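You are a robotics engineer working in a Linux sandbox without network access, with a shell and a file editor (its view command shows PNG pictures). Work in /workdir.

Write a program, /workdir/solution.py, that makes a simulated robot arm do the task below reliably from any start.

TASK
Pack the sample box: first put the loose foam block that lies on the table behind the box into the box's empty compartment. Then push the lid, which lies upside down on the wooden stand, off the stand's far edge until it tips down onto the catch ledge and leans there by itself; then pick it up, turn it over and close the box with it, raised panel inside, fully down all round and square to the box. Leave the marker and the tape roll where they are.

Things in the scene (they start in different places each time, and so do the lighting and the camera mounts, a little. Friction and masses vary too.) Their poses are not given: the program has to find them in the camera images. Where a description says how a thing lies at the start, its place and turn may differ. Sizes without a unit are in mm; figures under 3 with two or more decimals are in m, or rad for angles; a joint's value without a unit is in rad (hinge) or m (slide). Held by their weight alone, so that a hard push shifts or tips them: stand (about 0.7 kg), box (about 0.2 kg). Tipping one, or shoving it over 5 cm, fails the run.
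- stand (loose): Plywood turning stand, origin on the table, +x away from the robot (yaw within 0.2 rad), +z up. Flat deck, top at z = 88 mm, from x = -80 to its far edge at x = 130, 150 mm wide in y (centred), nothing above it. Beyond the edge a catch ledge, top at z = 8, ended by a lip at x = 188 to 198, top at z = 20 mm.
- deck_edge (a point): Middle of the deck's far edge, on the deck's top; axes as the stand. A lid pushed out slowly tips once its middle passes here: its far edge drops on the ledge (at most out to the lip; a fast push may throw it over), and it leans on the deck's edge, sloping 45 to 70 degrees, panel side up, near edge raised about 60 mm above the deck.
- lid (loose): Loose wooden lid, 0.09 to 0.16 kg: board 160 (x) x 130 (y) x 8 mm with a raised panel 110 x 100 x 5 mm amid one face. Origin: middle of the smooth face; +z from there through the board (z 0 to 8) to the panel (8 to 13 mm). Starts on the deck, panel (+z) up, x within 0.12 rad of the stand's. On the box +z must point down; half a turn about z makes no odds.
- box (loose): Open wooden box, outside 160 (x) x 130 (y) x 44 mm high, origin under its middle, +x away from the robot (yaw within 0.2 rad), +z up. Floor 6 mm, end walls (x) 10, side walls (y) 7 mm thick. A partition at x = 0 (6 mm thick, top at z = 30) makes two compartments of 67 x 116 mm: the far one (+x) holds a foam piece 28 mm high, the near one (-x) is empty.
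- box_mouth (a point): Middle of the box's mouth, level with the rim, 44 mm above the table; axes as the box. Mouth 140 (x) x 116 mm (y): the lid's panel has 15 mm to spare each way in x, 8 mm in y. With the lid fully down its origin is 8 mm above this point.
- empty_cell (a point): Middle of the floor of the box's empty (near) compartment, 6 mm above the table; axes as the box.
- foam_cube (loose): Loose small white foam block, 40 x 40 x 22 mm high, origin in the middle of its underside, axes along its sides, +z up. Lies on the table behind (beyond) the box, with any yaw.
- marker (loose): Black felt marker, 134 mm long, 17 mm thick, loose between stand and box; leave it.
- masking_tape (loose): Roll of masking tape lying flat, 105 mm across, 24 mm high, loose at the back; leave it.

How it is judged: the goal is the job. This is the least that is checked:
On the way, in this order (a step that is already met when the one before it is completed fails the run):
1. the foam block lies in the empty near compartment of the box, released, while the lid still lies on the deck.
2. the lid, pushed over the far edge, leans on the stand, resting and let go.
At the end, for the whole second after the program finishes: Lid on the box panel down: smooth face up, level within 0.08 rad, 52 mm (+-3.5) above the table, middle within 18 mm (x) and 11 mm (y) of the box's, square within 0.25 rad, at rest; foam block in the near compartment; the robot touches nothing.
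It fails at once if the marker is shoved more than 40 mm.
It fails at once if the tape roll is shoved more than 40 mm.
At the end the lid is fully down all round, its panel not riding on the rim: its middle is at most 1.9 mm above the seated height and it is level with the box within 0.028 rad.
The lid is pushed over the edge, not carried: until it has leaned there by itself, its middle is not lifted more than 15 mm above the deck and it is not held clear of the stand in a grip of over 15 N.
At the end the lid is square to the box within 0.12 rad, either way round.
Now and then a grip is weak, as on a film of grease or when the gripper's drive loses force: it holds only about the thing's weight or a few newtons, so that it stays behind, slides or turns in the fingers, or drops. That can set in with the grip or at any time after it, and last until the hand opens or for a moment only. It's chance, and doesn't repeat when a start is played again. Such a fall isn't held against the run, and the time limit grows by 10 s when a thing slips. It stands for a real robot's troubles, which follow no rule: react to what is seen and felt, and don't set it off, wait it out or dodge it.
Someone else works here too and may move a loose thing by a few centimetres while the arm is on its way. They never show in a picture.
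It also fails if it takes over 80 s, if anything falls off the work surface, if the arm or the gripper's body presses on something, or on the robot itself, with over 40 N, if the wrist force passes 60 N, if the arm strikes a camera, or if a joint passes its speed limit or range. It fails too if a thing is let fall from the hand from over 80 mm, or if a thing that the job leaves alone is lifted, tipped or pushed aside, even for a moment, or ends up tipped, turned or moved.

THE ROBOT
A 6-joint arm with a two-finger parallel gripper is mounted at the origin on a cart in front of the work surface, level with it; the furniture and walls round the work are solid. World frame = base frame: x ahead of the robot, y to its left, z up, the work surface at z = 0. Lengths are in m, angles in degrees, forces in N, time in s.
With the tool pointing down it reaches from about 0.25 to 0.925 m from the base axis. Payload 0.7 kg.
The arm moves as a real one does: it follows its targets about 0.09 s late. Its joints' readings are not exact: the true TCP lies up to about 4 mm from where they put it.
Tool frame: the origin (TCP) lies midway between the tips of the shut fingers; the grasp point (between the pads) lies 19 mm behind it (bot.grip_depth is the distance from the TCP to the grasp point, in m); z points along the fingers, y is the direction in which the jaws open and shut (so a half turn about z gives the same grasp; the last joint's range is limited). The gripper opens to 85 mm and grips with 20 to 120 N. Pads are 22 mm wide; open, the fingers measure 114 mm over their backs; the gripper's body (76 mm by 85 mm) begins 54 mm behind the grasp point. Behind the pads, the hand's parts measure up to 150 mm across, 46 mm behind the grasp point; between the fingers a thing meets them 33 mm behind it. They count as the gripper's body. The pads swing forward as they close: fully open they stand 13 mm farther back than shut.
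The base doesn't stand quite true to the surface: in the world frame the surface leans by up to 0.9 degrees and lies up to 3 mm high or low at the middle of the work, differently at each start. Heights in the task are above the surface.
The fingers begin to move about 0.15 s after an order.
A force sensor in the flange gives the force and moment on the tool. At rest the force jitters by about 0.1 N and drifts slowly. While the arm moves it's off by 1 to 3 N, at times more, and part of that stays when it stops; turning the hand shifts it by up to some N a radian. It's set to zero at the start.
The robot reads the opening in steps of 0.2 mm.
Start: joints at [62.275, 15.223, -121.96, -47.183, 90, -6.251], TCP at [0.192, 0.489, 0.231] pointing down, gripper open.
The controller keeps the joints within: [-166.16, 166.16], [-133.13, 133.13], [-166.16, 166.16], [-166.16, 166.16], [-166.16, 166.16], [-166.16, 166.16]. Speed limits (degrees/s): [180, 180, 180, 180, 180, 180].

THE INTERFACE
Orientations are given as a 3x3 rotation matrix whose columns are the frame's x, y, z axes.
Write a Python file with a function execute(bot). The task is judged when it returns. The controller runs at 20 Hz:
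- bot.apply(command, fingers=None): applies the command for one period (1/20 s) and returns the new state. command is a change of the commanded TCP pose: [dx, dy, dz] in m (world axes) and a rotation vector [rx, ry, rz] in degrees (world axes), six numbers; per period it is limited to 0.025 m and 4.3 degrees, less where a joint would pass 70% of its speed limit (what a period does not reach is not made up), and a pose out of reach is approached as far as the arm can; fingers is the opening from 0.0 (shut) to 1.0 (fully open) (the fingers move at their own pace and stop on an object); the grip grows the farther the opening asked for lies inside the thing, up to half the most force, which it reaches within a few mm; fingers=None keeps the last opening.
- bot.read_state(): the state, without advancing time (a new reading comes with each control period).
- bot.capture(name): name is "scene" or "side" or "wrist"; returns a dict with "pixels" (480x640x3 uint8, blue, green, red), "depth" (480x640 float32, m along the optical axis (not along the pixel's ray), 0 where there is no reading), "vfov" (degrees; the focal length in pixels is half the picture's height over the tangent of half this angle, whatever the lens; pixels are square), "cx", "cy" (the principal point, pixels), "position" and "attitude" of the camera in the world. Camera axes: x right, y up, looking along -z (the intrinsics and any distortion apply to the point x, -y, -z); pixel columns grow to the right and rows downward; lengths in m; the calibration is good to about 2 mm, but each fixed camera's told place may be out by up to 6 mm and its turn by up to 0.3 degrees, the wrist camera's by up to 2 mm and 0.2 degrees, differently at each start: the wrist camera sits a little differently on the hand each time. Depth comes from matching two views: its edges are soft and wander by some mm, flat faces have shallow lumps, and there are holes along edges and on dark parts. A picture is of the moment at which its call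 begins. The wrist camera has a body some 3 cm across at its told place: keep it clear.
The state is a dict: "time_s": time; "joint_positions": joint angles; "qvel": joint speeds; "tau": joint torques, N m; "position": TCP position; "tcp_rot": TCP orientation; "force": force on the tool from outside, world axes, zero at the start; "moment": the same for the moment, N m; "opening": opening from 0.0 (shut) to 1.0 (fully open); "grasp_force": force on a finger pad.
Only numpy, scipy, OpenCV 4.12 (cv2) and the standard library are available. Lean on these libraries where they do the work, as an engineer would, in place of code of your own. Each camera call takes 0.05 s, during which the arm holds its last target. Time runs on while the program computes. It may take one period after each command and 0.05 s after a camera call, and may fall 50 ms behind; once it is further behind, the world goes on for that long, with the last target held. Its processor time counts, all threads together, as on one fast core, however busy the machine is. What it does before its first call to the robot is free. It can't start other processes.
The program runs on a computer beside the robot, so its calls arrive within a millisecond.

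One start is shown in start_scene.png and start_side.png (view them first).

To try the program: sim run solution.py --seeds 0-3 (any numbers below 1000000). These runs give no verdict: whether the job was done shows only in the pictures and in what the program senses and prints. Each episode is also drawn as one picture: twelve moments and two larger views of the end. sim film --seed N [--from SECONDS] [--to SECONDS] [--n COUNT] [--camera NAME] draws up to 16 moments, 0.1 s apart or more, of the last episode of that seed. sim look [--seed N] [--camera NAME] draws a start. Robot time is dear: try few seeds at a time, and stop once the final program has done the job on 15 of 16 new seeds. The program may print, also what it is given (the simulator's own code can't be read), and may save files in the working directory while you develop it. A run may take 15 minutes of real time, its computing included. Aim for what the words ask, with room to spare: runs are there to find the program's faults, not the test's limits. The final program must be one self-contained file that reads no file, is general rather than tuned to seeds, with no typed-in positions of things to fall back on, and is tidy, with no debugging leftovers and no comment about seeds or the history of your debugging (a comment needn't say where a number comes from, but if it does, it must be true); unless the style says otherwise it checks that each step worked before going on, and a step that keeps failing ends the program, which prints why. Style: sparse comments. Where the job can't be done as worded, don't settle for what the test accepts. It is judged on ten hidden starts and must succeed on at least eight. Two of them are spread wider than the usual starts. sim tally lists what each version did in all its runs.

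View /workdir/start_scene.png

View /workdir/start_side.png

```bash
cd /workdir; ls -la; sim --help; sim run --help; sim film --help; sim look --help; nproc; python3 -c "import scipy,cv2,numpy;print(scipy.__version__,numpy.__version__)"; pip list 2>/dev/null
```

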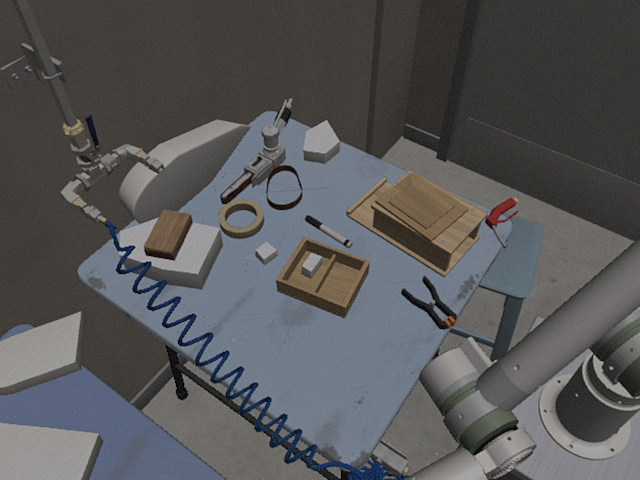

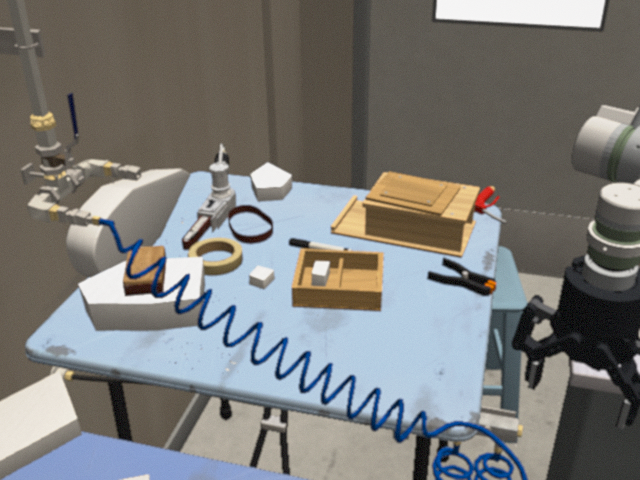

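```text
total 1040
drwxr-xr-x  3 agent agent   4096 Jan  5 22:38 .
drwxr-xr-x 23 root  root    4096 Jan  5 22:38 ..
drwxr-xr-x  2 agent agent   4096 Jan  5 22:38 pics
-rw-r--r--  1 agent agent 539421 Jan  1  1970 start_scene.png
-rw-r--r--  1 agent agent 508054 Jan  1  1970 start_side.png
usage: sim [-h] {run,look,film,tally} ...

positional arguments:
  {run,look,film,tally}

options:
  -h, --help            show this help message and exit
usage: sim run [-h] [--seeds SEEDS] [--film] program

positional arguments:
  program

options:
  -h, --help     show this help message and exit
  --seeds SEEDS
  --film
usage: sim film [-h] [--seed SEED] [--from START] [--to STOP] [--n N]
                [--camera CAMERA]

options:
  -h, --help       show this help message and exit
  --seed SEED
  --from START
  --to STOP
  --n N
  --camera CAMERA
usage: sim look [-h] [--seed SEED] [--camera CAMERA]

options:
  -h, --help       show this help message and exit
  --seed SEED
  --camera CAMERA
4
1.16.1 2.3.5
```

```bash
cd /workdir; ls pics; sim tally; mkdir -p d; cat > probe.py <<'E'
import numpy as np, pickle, time
from scipy.spatial.transform import Rotation as R
def execute(bot):
    np.set_printoptions(precision=4,suppress=True)
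    s=bot.read_state(); print(s, bot.grip_depth, [a for a in dir(bot) if a[0]!='_'])
    out={}
    for n in ['scene','side','wrist']:
        c=bot.capture(n); out[n]=c; print(n,{k:v for k,v in c.items() if k not in('pixels','depth')})
    Rt=np.array(s['tcp_rot']); print('cam in tool',Rt.T@(np.array(c['position'])-s['position']),Rt.T@np.array(c['attitude']))
    out['s']=s
    p=np.array(s['position']); log=[]
    tgt=np.array([0.40,0.0,0.36])
    for i in range(60):
        s=bot.apply(list((tgt-p)/60)+[0,0,-60/60]); log.append(s)
    for i in range(10): s=bot.apply([0]*6); log.append(s)
    print(s)
    out['w1']=bot.capture('wrist'); out['s1']=s; out['log']=log
    out['scene1']=bot.capture('scene');out['side1']=bot.capture('side')
    pickle.dump(out,open('d/probe.pkl','wb'))
E
sim run probe.py --seeds 0; for s in 1 2 3 4 5 6; do sim look --seed $s --camera scene; done; ls pics
```

```text
no runs yet
seed 0: ran (5.1 s)
  peaks (forces smoothed over 0.04 s; joint_speed as a share of its limit): {'wrist_N': 1.57, 'joint_speed': 0.15}
  printed:
    {'time_s': 0.0, 'joint_positions': array([  62.2748,   15.2529, -121.9863,  -47.1622,   90.0003,   -6.2512]), 'qvel': array([ 0.093 , -0.0501, -0.1745, -0.0628, -0.1536, -0.0053]), 'tau': array([ -0.0292, -16.8909,  11.3207,  -2.5293,  -0.0083,   0.0084]), 'position': array([0.192 , 0.4883, 0.2308]), 'tcp_rot': array([[ 0.3661,  0.9306, -0.0006],
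           [ 0.9306, -0.3661, -0.0012],
           [-0.0013, -0.0002, -1.    ]]), 'force': array([0., 0., 0.]), 'moment': array([-0.    , -0.0007,  0.0004]), 'grasp_force': 0.0, 'opening': 1.0003747072599531} 0.0187 ['PlanningError', 'apply', 'capture', 'grip_depth', 'read_state']
    scene {'vfov': 45.49989831279263, 'cx': 316.08071569046757, 'cy': 229.9064906880574, 'position': array([0.1575, 0.6078, 1.0203]), 'attitude': array([[-0.8548,  0.3921, -0.3398],
           [-0.5185, -0.671 ,  0.53  ],
           [-0.0202,  0.6293,  0.7769]])}
    side {'vfov': 37.41834785392012, 'cx': 323.9178113054198, 'cy': 241.16701891806994, 'position': array([0.2831, 1.0672, 0.7699]), 'attitude': array([[-0.9668,  0.1205, -0.2255],
           [-0.2553, -0.5024,  0.8261],
           [-0.0138,  0.8562,  0.5165]])}
    wrist {'vfov': 54.316424655395544, 'cx': 326.10160555103334, 'cy': 233.9482910029761, 'position': array([0.2041, 0.5733, 0.373 ]), 'attitude': array([[ 0.9309,  0.345 ,  0.1201],
           [-0.3653,  0.8796,  0.3049],
           [-0.0005, -0.3277,  0.9448]])}
    cam in tool [ 0.0834 -0.02   -0.1423] [[ 0.0009  0.9452  0.3264]
     [ 1.     -0.0009  0.    ]
     [ 0.0003  0.3264 -0.9452]]
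    {'time_s': 3.65, 'joint_positions': array([  -8.2676,  -11.2466, -123.5304,  -22.295 ,   90.0005,  -16.6795]), 'qvel': array([ 0.1639,  0.3186,  0.306 ,  0.0133,  0.0308, -0.0076]), 'tau': array([ 1.2818,  2.6283, 16.14  , -1.4752,  0.0179, -0.5223]), 'position': array([ 0.3997, -0.0003,  0.3605]), 'tcp_rot': array([[ 0.9892,  0.1463,  0.0002],
           [ 0.1463, -0.9892, -0.    ],
           [ 0.0002,  0.    , -1.    ]]), 'force': array([ 4.3869, -4.1279, -0.6516]), 'moment': array([-0.1438, -0.154 , -0.0444]), 'grasp_force': 0.0, 'opening': 1.0003747072599531}
seed 0 drawn, picture: /workdir/pics/film_1_0.png
1 run
picture: /workdir/pics/look_1.png
picture: /workdir/pics/look_2.png
picture: /workdir/pics/look_3.png
picture: /workdir/pics/look_4.png
picture: /workdir/pics/look_5.png
picture: /workdir/pics/look_6.png
film_1_0.png
look_1.png
look_2.png
look_3.png
look_4.png
look_5.png
look_6.png
```

```bash
cd /workdir; cat > v.py <<'E'
import pickle,cv2,numpy as np
o=pickle.load(open('d/probe.pkl','rb'))
def cloud(c):
    f=240/np.tan(np.radians(c['vfov'])/2); v,u=np.mgrid[:480,:640]; d=c['depth']
    P=np.stack([(u-c['cx'])/f*d,-(v-c['cy'])/f*d,-d],-1)@c['attitude'].T+c['position']; P[d==0]=np.nan; return P
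rows=[]
for n in ['scene','side','w1']:
    c=o[n];P=cloud(c); h=cv2.applyColorMap(np.clip((np.nan_to_num(P[...,2],nan=-1)+.02)/.14*255,0,255).astype('u1'),cv2.COLORMAP_TURBO); h[c['depth']==0]=0
    rows.append(np.hstack([c['pixels'],h]))
cv2.imwrite('d/a.png',np.vstack(rows))
L=[cv2.imread(f'pics/look_{i}.png') for i in range(1,7)];print(L[0].shape)
cv2.imwrite('d/b.png',np.vstack([np.hstack(L[:3]),np.hstack(L[3:])]))
for s in o['log'][::4]: print(np.round(s['force'],2),np.round(s['position'],4))
E
python3 v.py
```

View /workdir/d/a.png

View /workdir/d/b.png

View /workdir/pics/film_1_0.png

```text
(480, 640, 3)
[-0.77  0.4  -0.66] [0.192  0.4883 0.2308]
[-1.2   0.3   0.71] [0.2032 0.4633 0.2382]
[-0.51 -0.3  -0.1 ] [0.2179 0.4295 0.2479]
[ 0.26  0.52 -1.12] [0.2319 0.3968 0.2565]
[ 1.44  0.23 -1.37] [0.2457 0.3642 0.2651]
[ 3.34  1.   -1.09] [0.2596 0.3316 0.2738]
[ 2.37  1.68 -1.01] [0.2734 0.299  0.2824]
[ 2.97  0.77 -0.37] [0.2873 0.2664 0.2911]
[ 2.44 -0.92 -0.72] [0.3009 0.2337 0.2995]
[ 3.1  -1.67 -0.7 ] [0.3125 0.2002 0.3053]
[ 1.89 -1.85 -0.34] [0.326  0.1677 0.3135]
[ 4.24 -2.22 -1.57] [0.3398 0.1354 0.3221]
[ 3.84 -3.93 -0.86] [0.3537 0.1031 0.3307]
[ 5.96 -3.56 -2.15] [0.3672 0.0708 0.3409]
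[ 4.23 -5.95  0.13] [0.3807 0.0385 0.3507]
[ 4.89 -6.14 -0.28] [0.3945 0.0064 0.3594]
[ 4.44 -4.41 -0.15] [ 3.984e-01 -1.000e-04  3.606e-01]
[ 4.11 -3.93 -0.68] [ 3.995e-01 -3.000e-04  3.605e-01]
```

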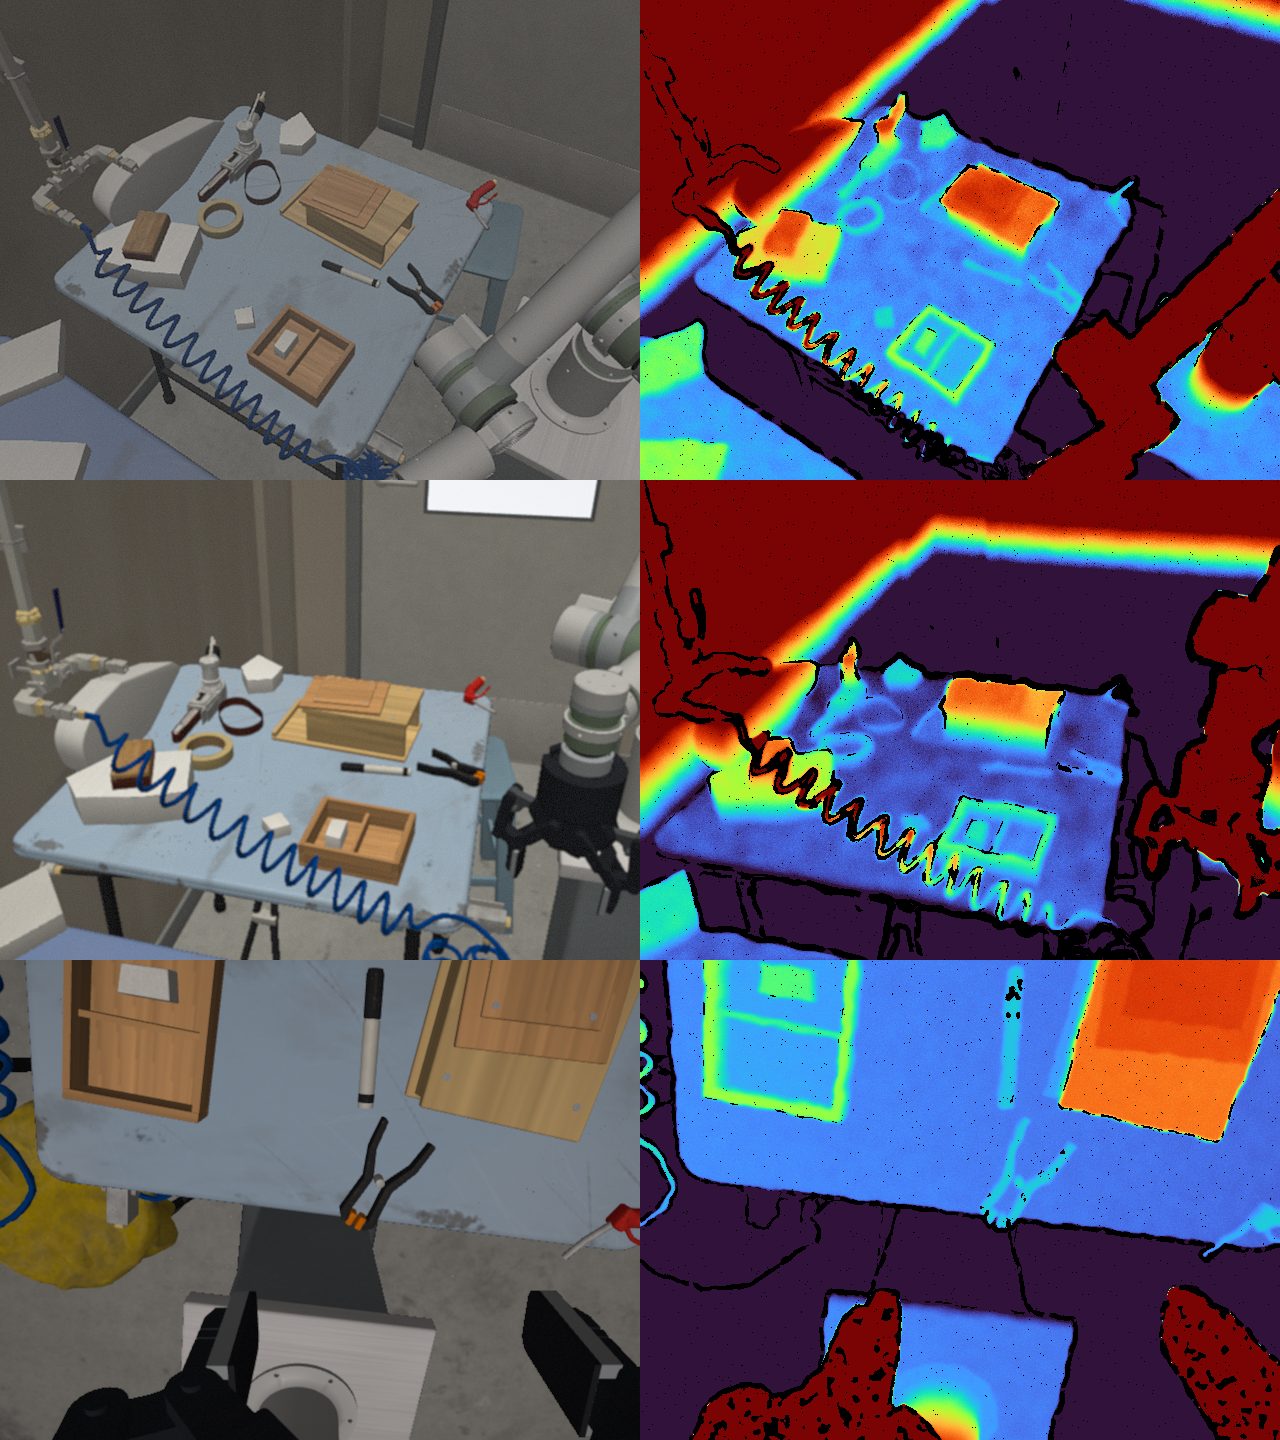

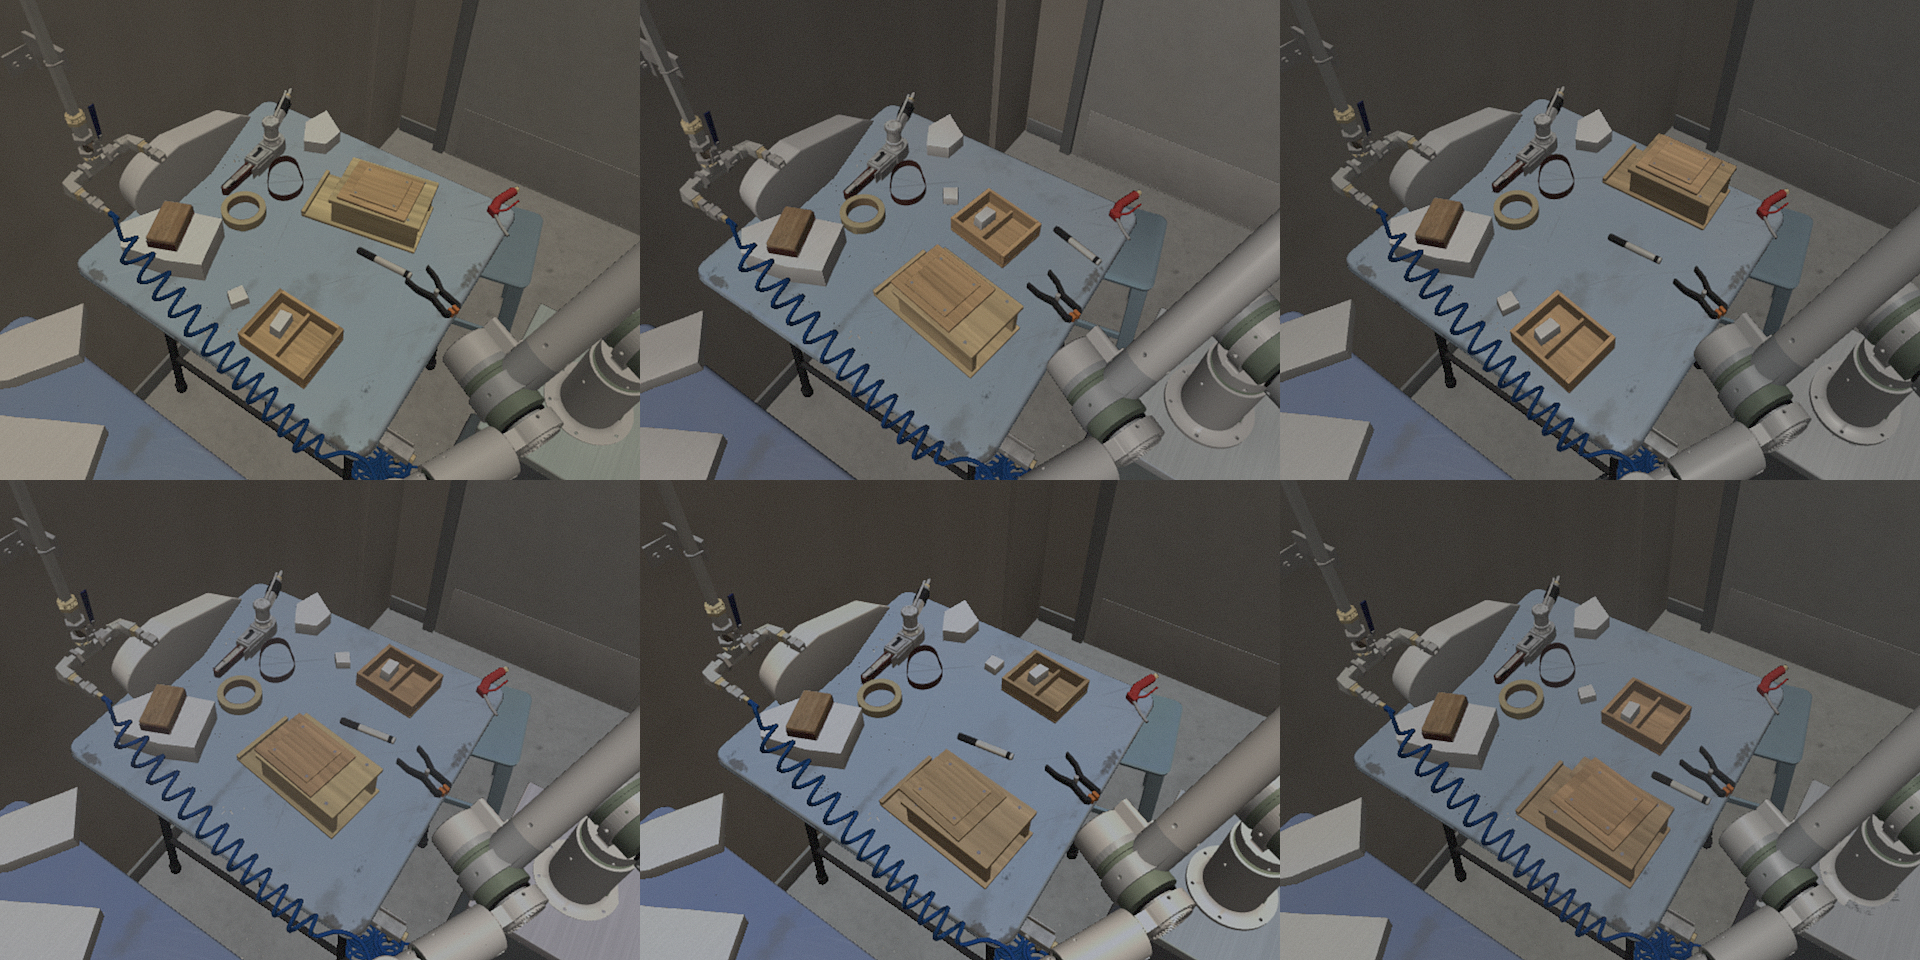

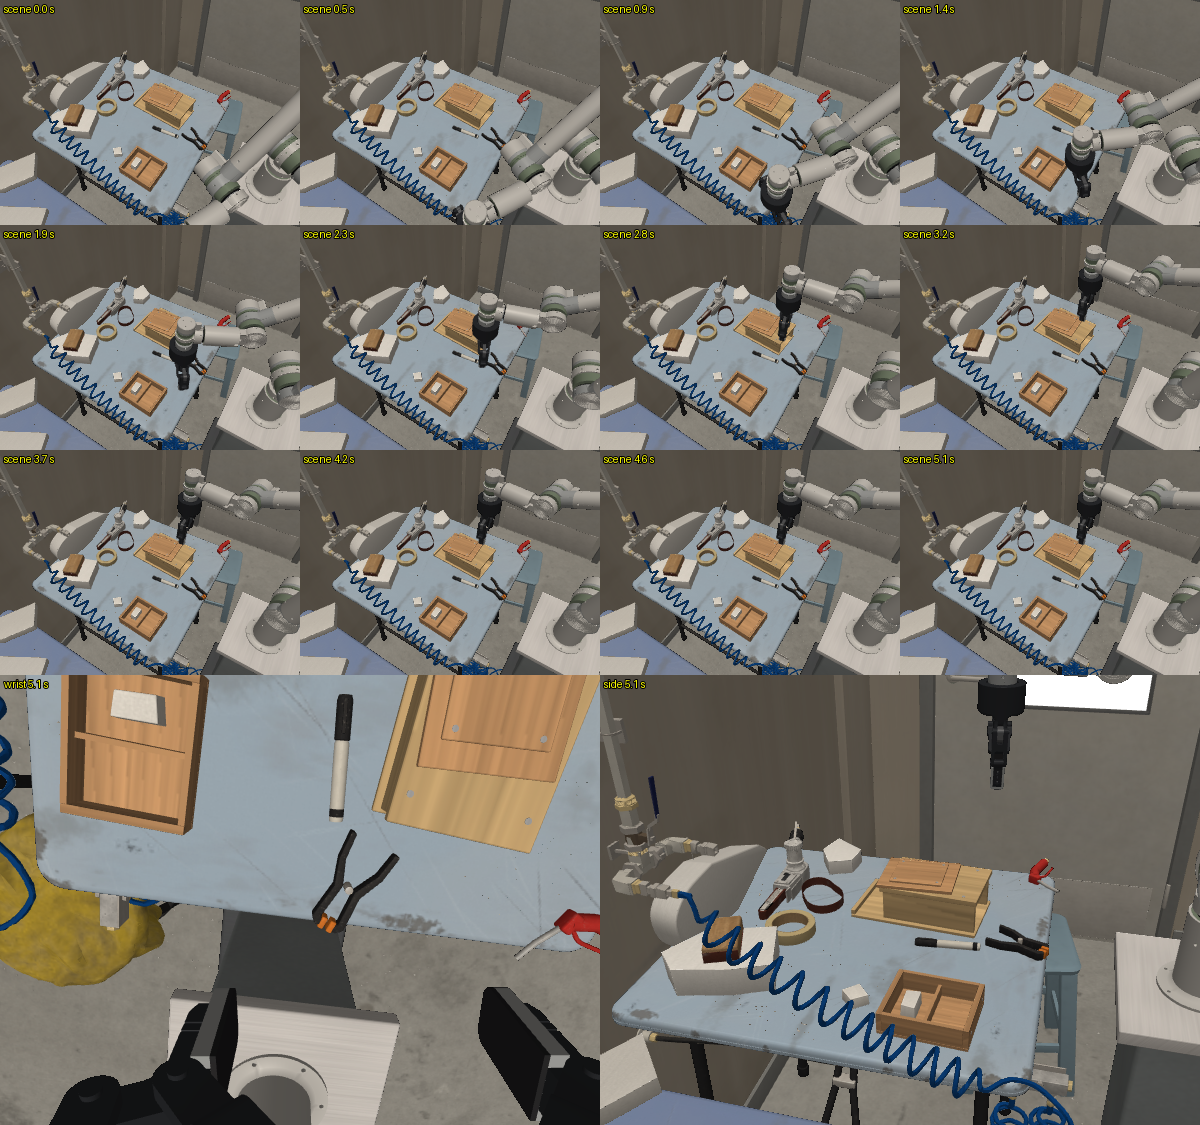

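```bash
cd /workdir; cat > probe2.py <<'E'
import numpy as np, pickle, time
from scipy.spatial.transform import Rotation as R
def execute(bot):
    out={'scene':bot.capture('scene')}; log=[]; pics=[]
    def go(p,Rt,n,f=None):
        s=bot.read_state(); dp=(np.array(p)-s['position'])/n; dr=R.from_matrix(Rt@s['tcp_rot'].T).as_rotvec(degrees=True)/n
        for i in range(n): log.append(bot.apply([*dp,*dr],f))
        for i in range(12): log.append(bot.apply([0]*6))
        print(np.round(log[-1]['joint_positions'],1),np.round(log[-1]['position'],4),np.round(log[-1]['force'],2),log[-1]['opening'])
        pics.append({**{k:bot.capture(k) for k in('scene','side','wrist')},'s':log[-1]})
    D=np.diag([1.,-1,-1]); E=lambda s,a:R.from_euler(s,a,degrees=True).as_matrix()
    go([.45,.15,.28],E('z',90)@D,40)
    go([.5,-.2,.25],E('z',90)@D,30,0.0)
    go([.5,-.1,.3],E('y',-33)@E('z',90)@D,25,0.1)
    go([.55,.1,.3],E('y',75)@E('z',90)@D,60)
    go([.55,.1,.3],E('z',35)@E('y',75)@E('z',90)@D,30,.5)
    go([.8,.15,.3],E('z',30)@D,50,1.)
    go([.8,-.2,.3],E('z',0)@D,30,1.)
    out['log']=log; out['pics']=pics
    pickle.dump(out,open('d/probe2.pkl','wb'))
E
sim run probe2.py --seeds 1
cat > fit.py <<'E'
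import pickle,numpy as np,cv2
from scipy.spatial.transform import Rotation as R
from scipy.optimize import least_squares
np.set_printoptions(precision=4,suppress=True)
o=pickle.load(open('d/probe2.pkl','rb')); log=o['log'][::3]
Q=np.radians([s['joint_positions'] for s in log]);P=np.array([s['position'] for s in log]);T=np.array([s['tcp_rot'] for s in log])
E=lambda a,t:R.from_euler(a,t).as_matrix()
import itertools
best=[]
for s2,s5,s6,ax5 in itertools.product([1,-1],[1,-1],[1,-1],'zx'):
    R1=E('z',Q[:,0]);R2=R1@E('y',s2*Q[:,1]);R3=R2@E('y',-s2*Q[:,2]);R4=R3@E('y',s2*Q[:,3]);R5=R4@E(ax5,s5*Q[:,4]);R6=R5@E('y',s6*Q[:,5])
    M=R6.transpose(0,2,1)@T
    if M.std(0).max()<.02:
        print(s2,s5,s6,ax5,M.mean(0),M.std(0).max())
        A=np.stack([R1[:,:,2],R1[:,:,1],R2[:,:,2],R3[:,:,2],R4[:,:,2 if ax5=='z' else 0],T[:,:,2],R1[:,:,0],R2[:,:,0],R3[:,:,0]],-1).reshape(-1,9)
        x=np.linalg.lstsq(A,P.ravel(),rcond=None)[0];print(x,np.abs(A@x-P.ravel()).max())
def cloud(c):
    f=240/np.tan(np.radians(c['vfov'])/2); v,u=np.mgrid[:480,:640]; d=c['depth']
    P=np.stack([(u-c['cx'])/f*d,-(v-c['cy'])/f*d,-d],-1)@c['attitude'].T+c['position']; return P[d>0],c['pixels'][d>0]
H=np.full((500,600),-.02);C=np.zeros((500,600,3),'u1')
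for c in [o['scene']]+[o['pics'][i]['wrist'] for i in(0,1,5,6)]:
    p,col=cloud(c);k=np.argsort(p[:,2]);p=p[k];col=col[k];i=((1.2-p[:,0])/.002).astype(int);j=((.6-p[:,1])/.002).astype(int);m=(i>=0)&(i<500)&(j>=0)&(j<600)&(p[:,2]>-.02)&((p[:,2]<.24)|(c is o['scene']))
    H[i[m],j[m]]=p[m,2];C[i[m],j[m]]=col[m]
h=cv2.applyColorMap(np.clip(H/.25*255,0,255).astype('u1'),cv2.COLORMAP_TURBO)
im=np.hstack([C,h]);im[::50]=200;im[:,::50]=200
cv2.imwrite('d/a.png',cv2.resize(im,None,fx=1.5,fy=1.5))
print((H.reshape(20,25,24,25).max((1,3))*1000).astype(int).tolist().__repr__().replace('],','\n'))
cv2.imwrite('d/b.png',np.vstack([np.hstack([o['pics'][i][k]['pixels'] for k in('scene','side','wrist')]) for i in (0,1,3,4)]))
E
python3 fit.py
```

View /workdir/d/a.png

View /workdir/d/b.png

```text
seed 1: ran (19.85 s)
  peaks (forces smoothed over 0.04 s; joint_speed as a share of its limit): {'wrist_N': 1.94, 'joint_speed': 0.39}
  printed:
    [  11.6    4.7 -124.6  -39.3   90.1  -78.5] [0.4497 0.151  0.2805] [ 0.8   2.87 -0.02] 1.0003747072599531
    [ -28.    14.8 -118.3  -42.9   90.  -117.9] [ 0.4995 -0.2009  0.249 ] [1.27 1.83 0.33] 0.0
    [ -22.8   12.3 -141.8  -95.2  102.1 -109.5] [ 0.5009 -0.0996  0.3016] [-0.92  1.86  1.67] 0.0994847775175644
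    [  3.3  54.7 -36.1  74.3  93.1 -89.1] [0.5498 0.1004 0.2987] [ 2.15  1.76 -7.17] 0.0994847775175644
    [ 12.6  51.7 -42.2  69.9  68.4 -96.1] [0.5499 0.1002 0.3009] [ 2.49  5.23 -5.86] 0.5001873536299766
    [  6.5  42.3 -61.1 -13.5  90.1 -23.5] [0.8003 0.1492 0.2995] [-3.16 -1.29  0.04] 1.0003747072599531
    [-18.2  43.9 -58.1 -12.   90.  -18. ] [ 0.7995 -0.2024  0.299 ] [-4.95 -0.19  0.06] 1.0003747072599531
seed 1 drawn, picture: /workdir/pics/film_2_1.png
1 run
1 1 -1 z [[ 0. -1. -0.]
 [-0.  0. -1.]
 [ 1.  0. -0.]] 2.420219159763945e-16
[ 0.2548  0.0572  0.4607  0.3438  0.1672  0.2158 -0.     -0.     -0.    ] 8.881784197001252e-16
[[-20, -20, -20, -20, -20, -20, -20, -20, -20, -20, -20, -20, -20, -20, -20, -20, -20, -20, -20, -20, -20, -20, -20, -20
 [-20, -20, -20, -20, -20, -20, -20, -20, -20, -20, -20, -20, -20, -20, -20, -20, -20, -20, -20, -20, -20, -20, -20, -20
 [-20, -20, 77, 180, 274, 370, 475, 545, 540, 515, 493, 468, 445, 425, 402, 380, 356, 334, 313, 289, 266, 246, 219, 197
 [-20, 12, 3, -20, -20, 0, 238, 562, 560, 315, 175, 149, 137, 123, 109, 93, 68, 24, -4, 0, 8, -16, -20, -20
 [30, 29, 26, 10, -18, -3, 257, 577, 529, 255, 187, 148, 141, 125, 113, 94, 73, 11, 56, 59, 27, -20, -20, -20
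 [29, 31, 31, 30, 20, -1, 252, 389, 381, 246, 184, 40, 8, 19, 36, 98, 100, 89, 90, 51, -20, -20, -20, -20
 [27, 31, 28, 29, -20, -1, 253, 88, 89, 239, 55, 22, 29, 32, 38, 100, 99, 71, 33, 33, -20, -20, -20, -20
 [21, 0, 28, 7, 97, 239, 239, 89, 89, 84, 60, 23, 22, 9, 4, 8, 6, 35, 35, 34, -15, -20, -20, -20
 [34, 1, 0, -20, 177, 228, 226, 58, 59, 58, 46, 24, 23, 101, 237, 10, 0, 35, 35, 33, -20, -20, -20, -20
 [38, 29, 1, 33, 166, 202, 180, 9, 239, 1, 1, 1, 1, 229, 210, 20, 18, 212, 232, 0, 22, -6, 6, -20
 [35, 31, 1, 50, 144, 166, 157, 22, 231, 2, 1, 1, 235, 231, 234, 88, 88, 1, 173, 180, 87, 40, -20, -20
 [0, 2, 1, 43, 131, 148, 45, 211, 201, 41, 3, 211, 210, 112, 196, 219, 102, 8, 205, 135, -20, -20, -20, -20
 [1, 3, 1, 10, 101, 127, 46, 200, 147, 46, 146, 160, 52, 87, 140, 169, 102, 78, 3, 144, -20, 78, -20, -20
 [-20, 4, 3, -20, 82, 101, 131, 155, 66, 82, 112, 49, 31, 20, 117, 114, 239, 90, 31, 117, -20, -20, -20, -20
 [-20, -1, 3, -20, 25, 88, 164, 107, 46, 71, 37, 21, 17, 19, 103, 238, 239, 214, 13, 40, 36, 20, -20, -20
 [-20, -20, 1, -20, 24, 56, 83, 48, 46, 45, 4, 227, 158, 20, 92, 91, 237, 232, 186, 134, -13, -20, -20, -20
 [-20, -20, -20, -20, 10, 43, 43, 5, 5, 237, 231, 206, 148, 143, 18, 5, 5, 5, 177, 154, 99, 3, -20, -20
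 [-20, -20, -20, -20, -20, 18, 36, 5, 5, 5, 239, 209, 129, 23, 6, 6, 5, 19, 27, 27, 27, 6, 2, -20
 [-20, -20, -20, 197, 98, 13, 12, 6, 5, 5, 238, 235, 39, 62, 25, 6, 5, 19, 16, 14, 2, -15, -20, -20
 [-20, -20, 453, 443, 316, 477, 478, 441, 325, 235, 223, 89, 176, -20, -20, -20, -20, -20, -20, -20, -20, -20, -20, -20]]
```

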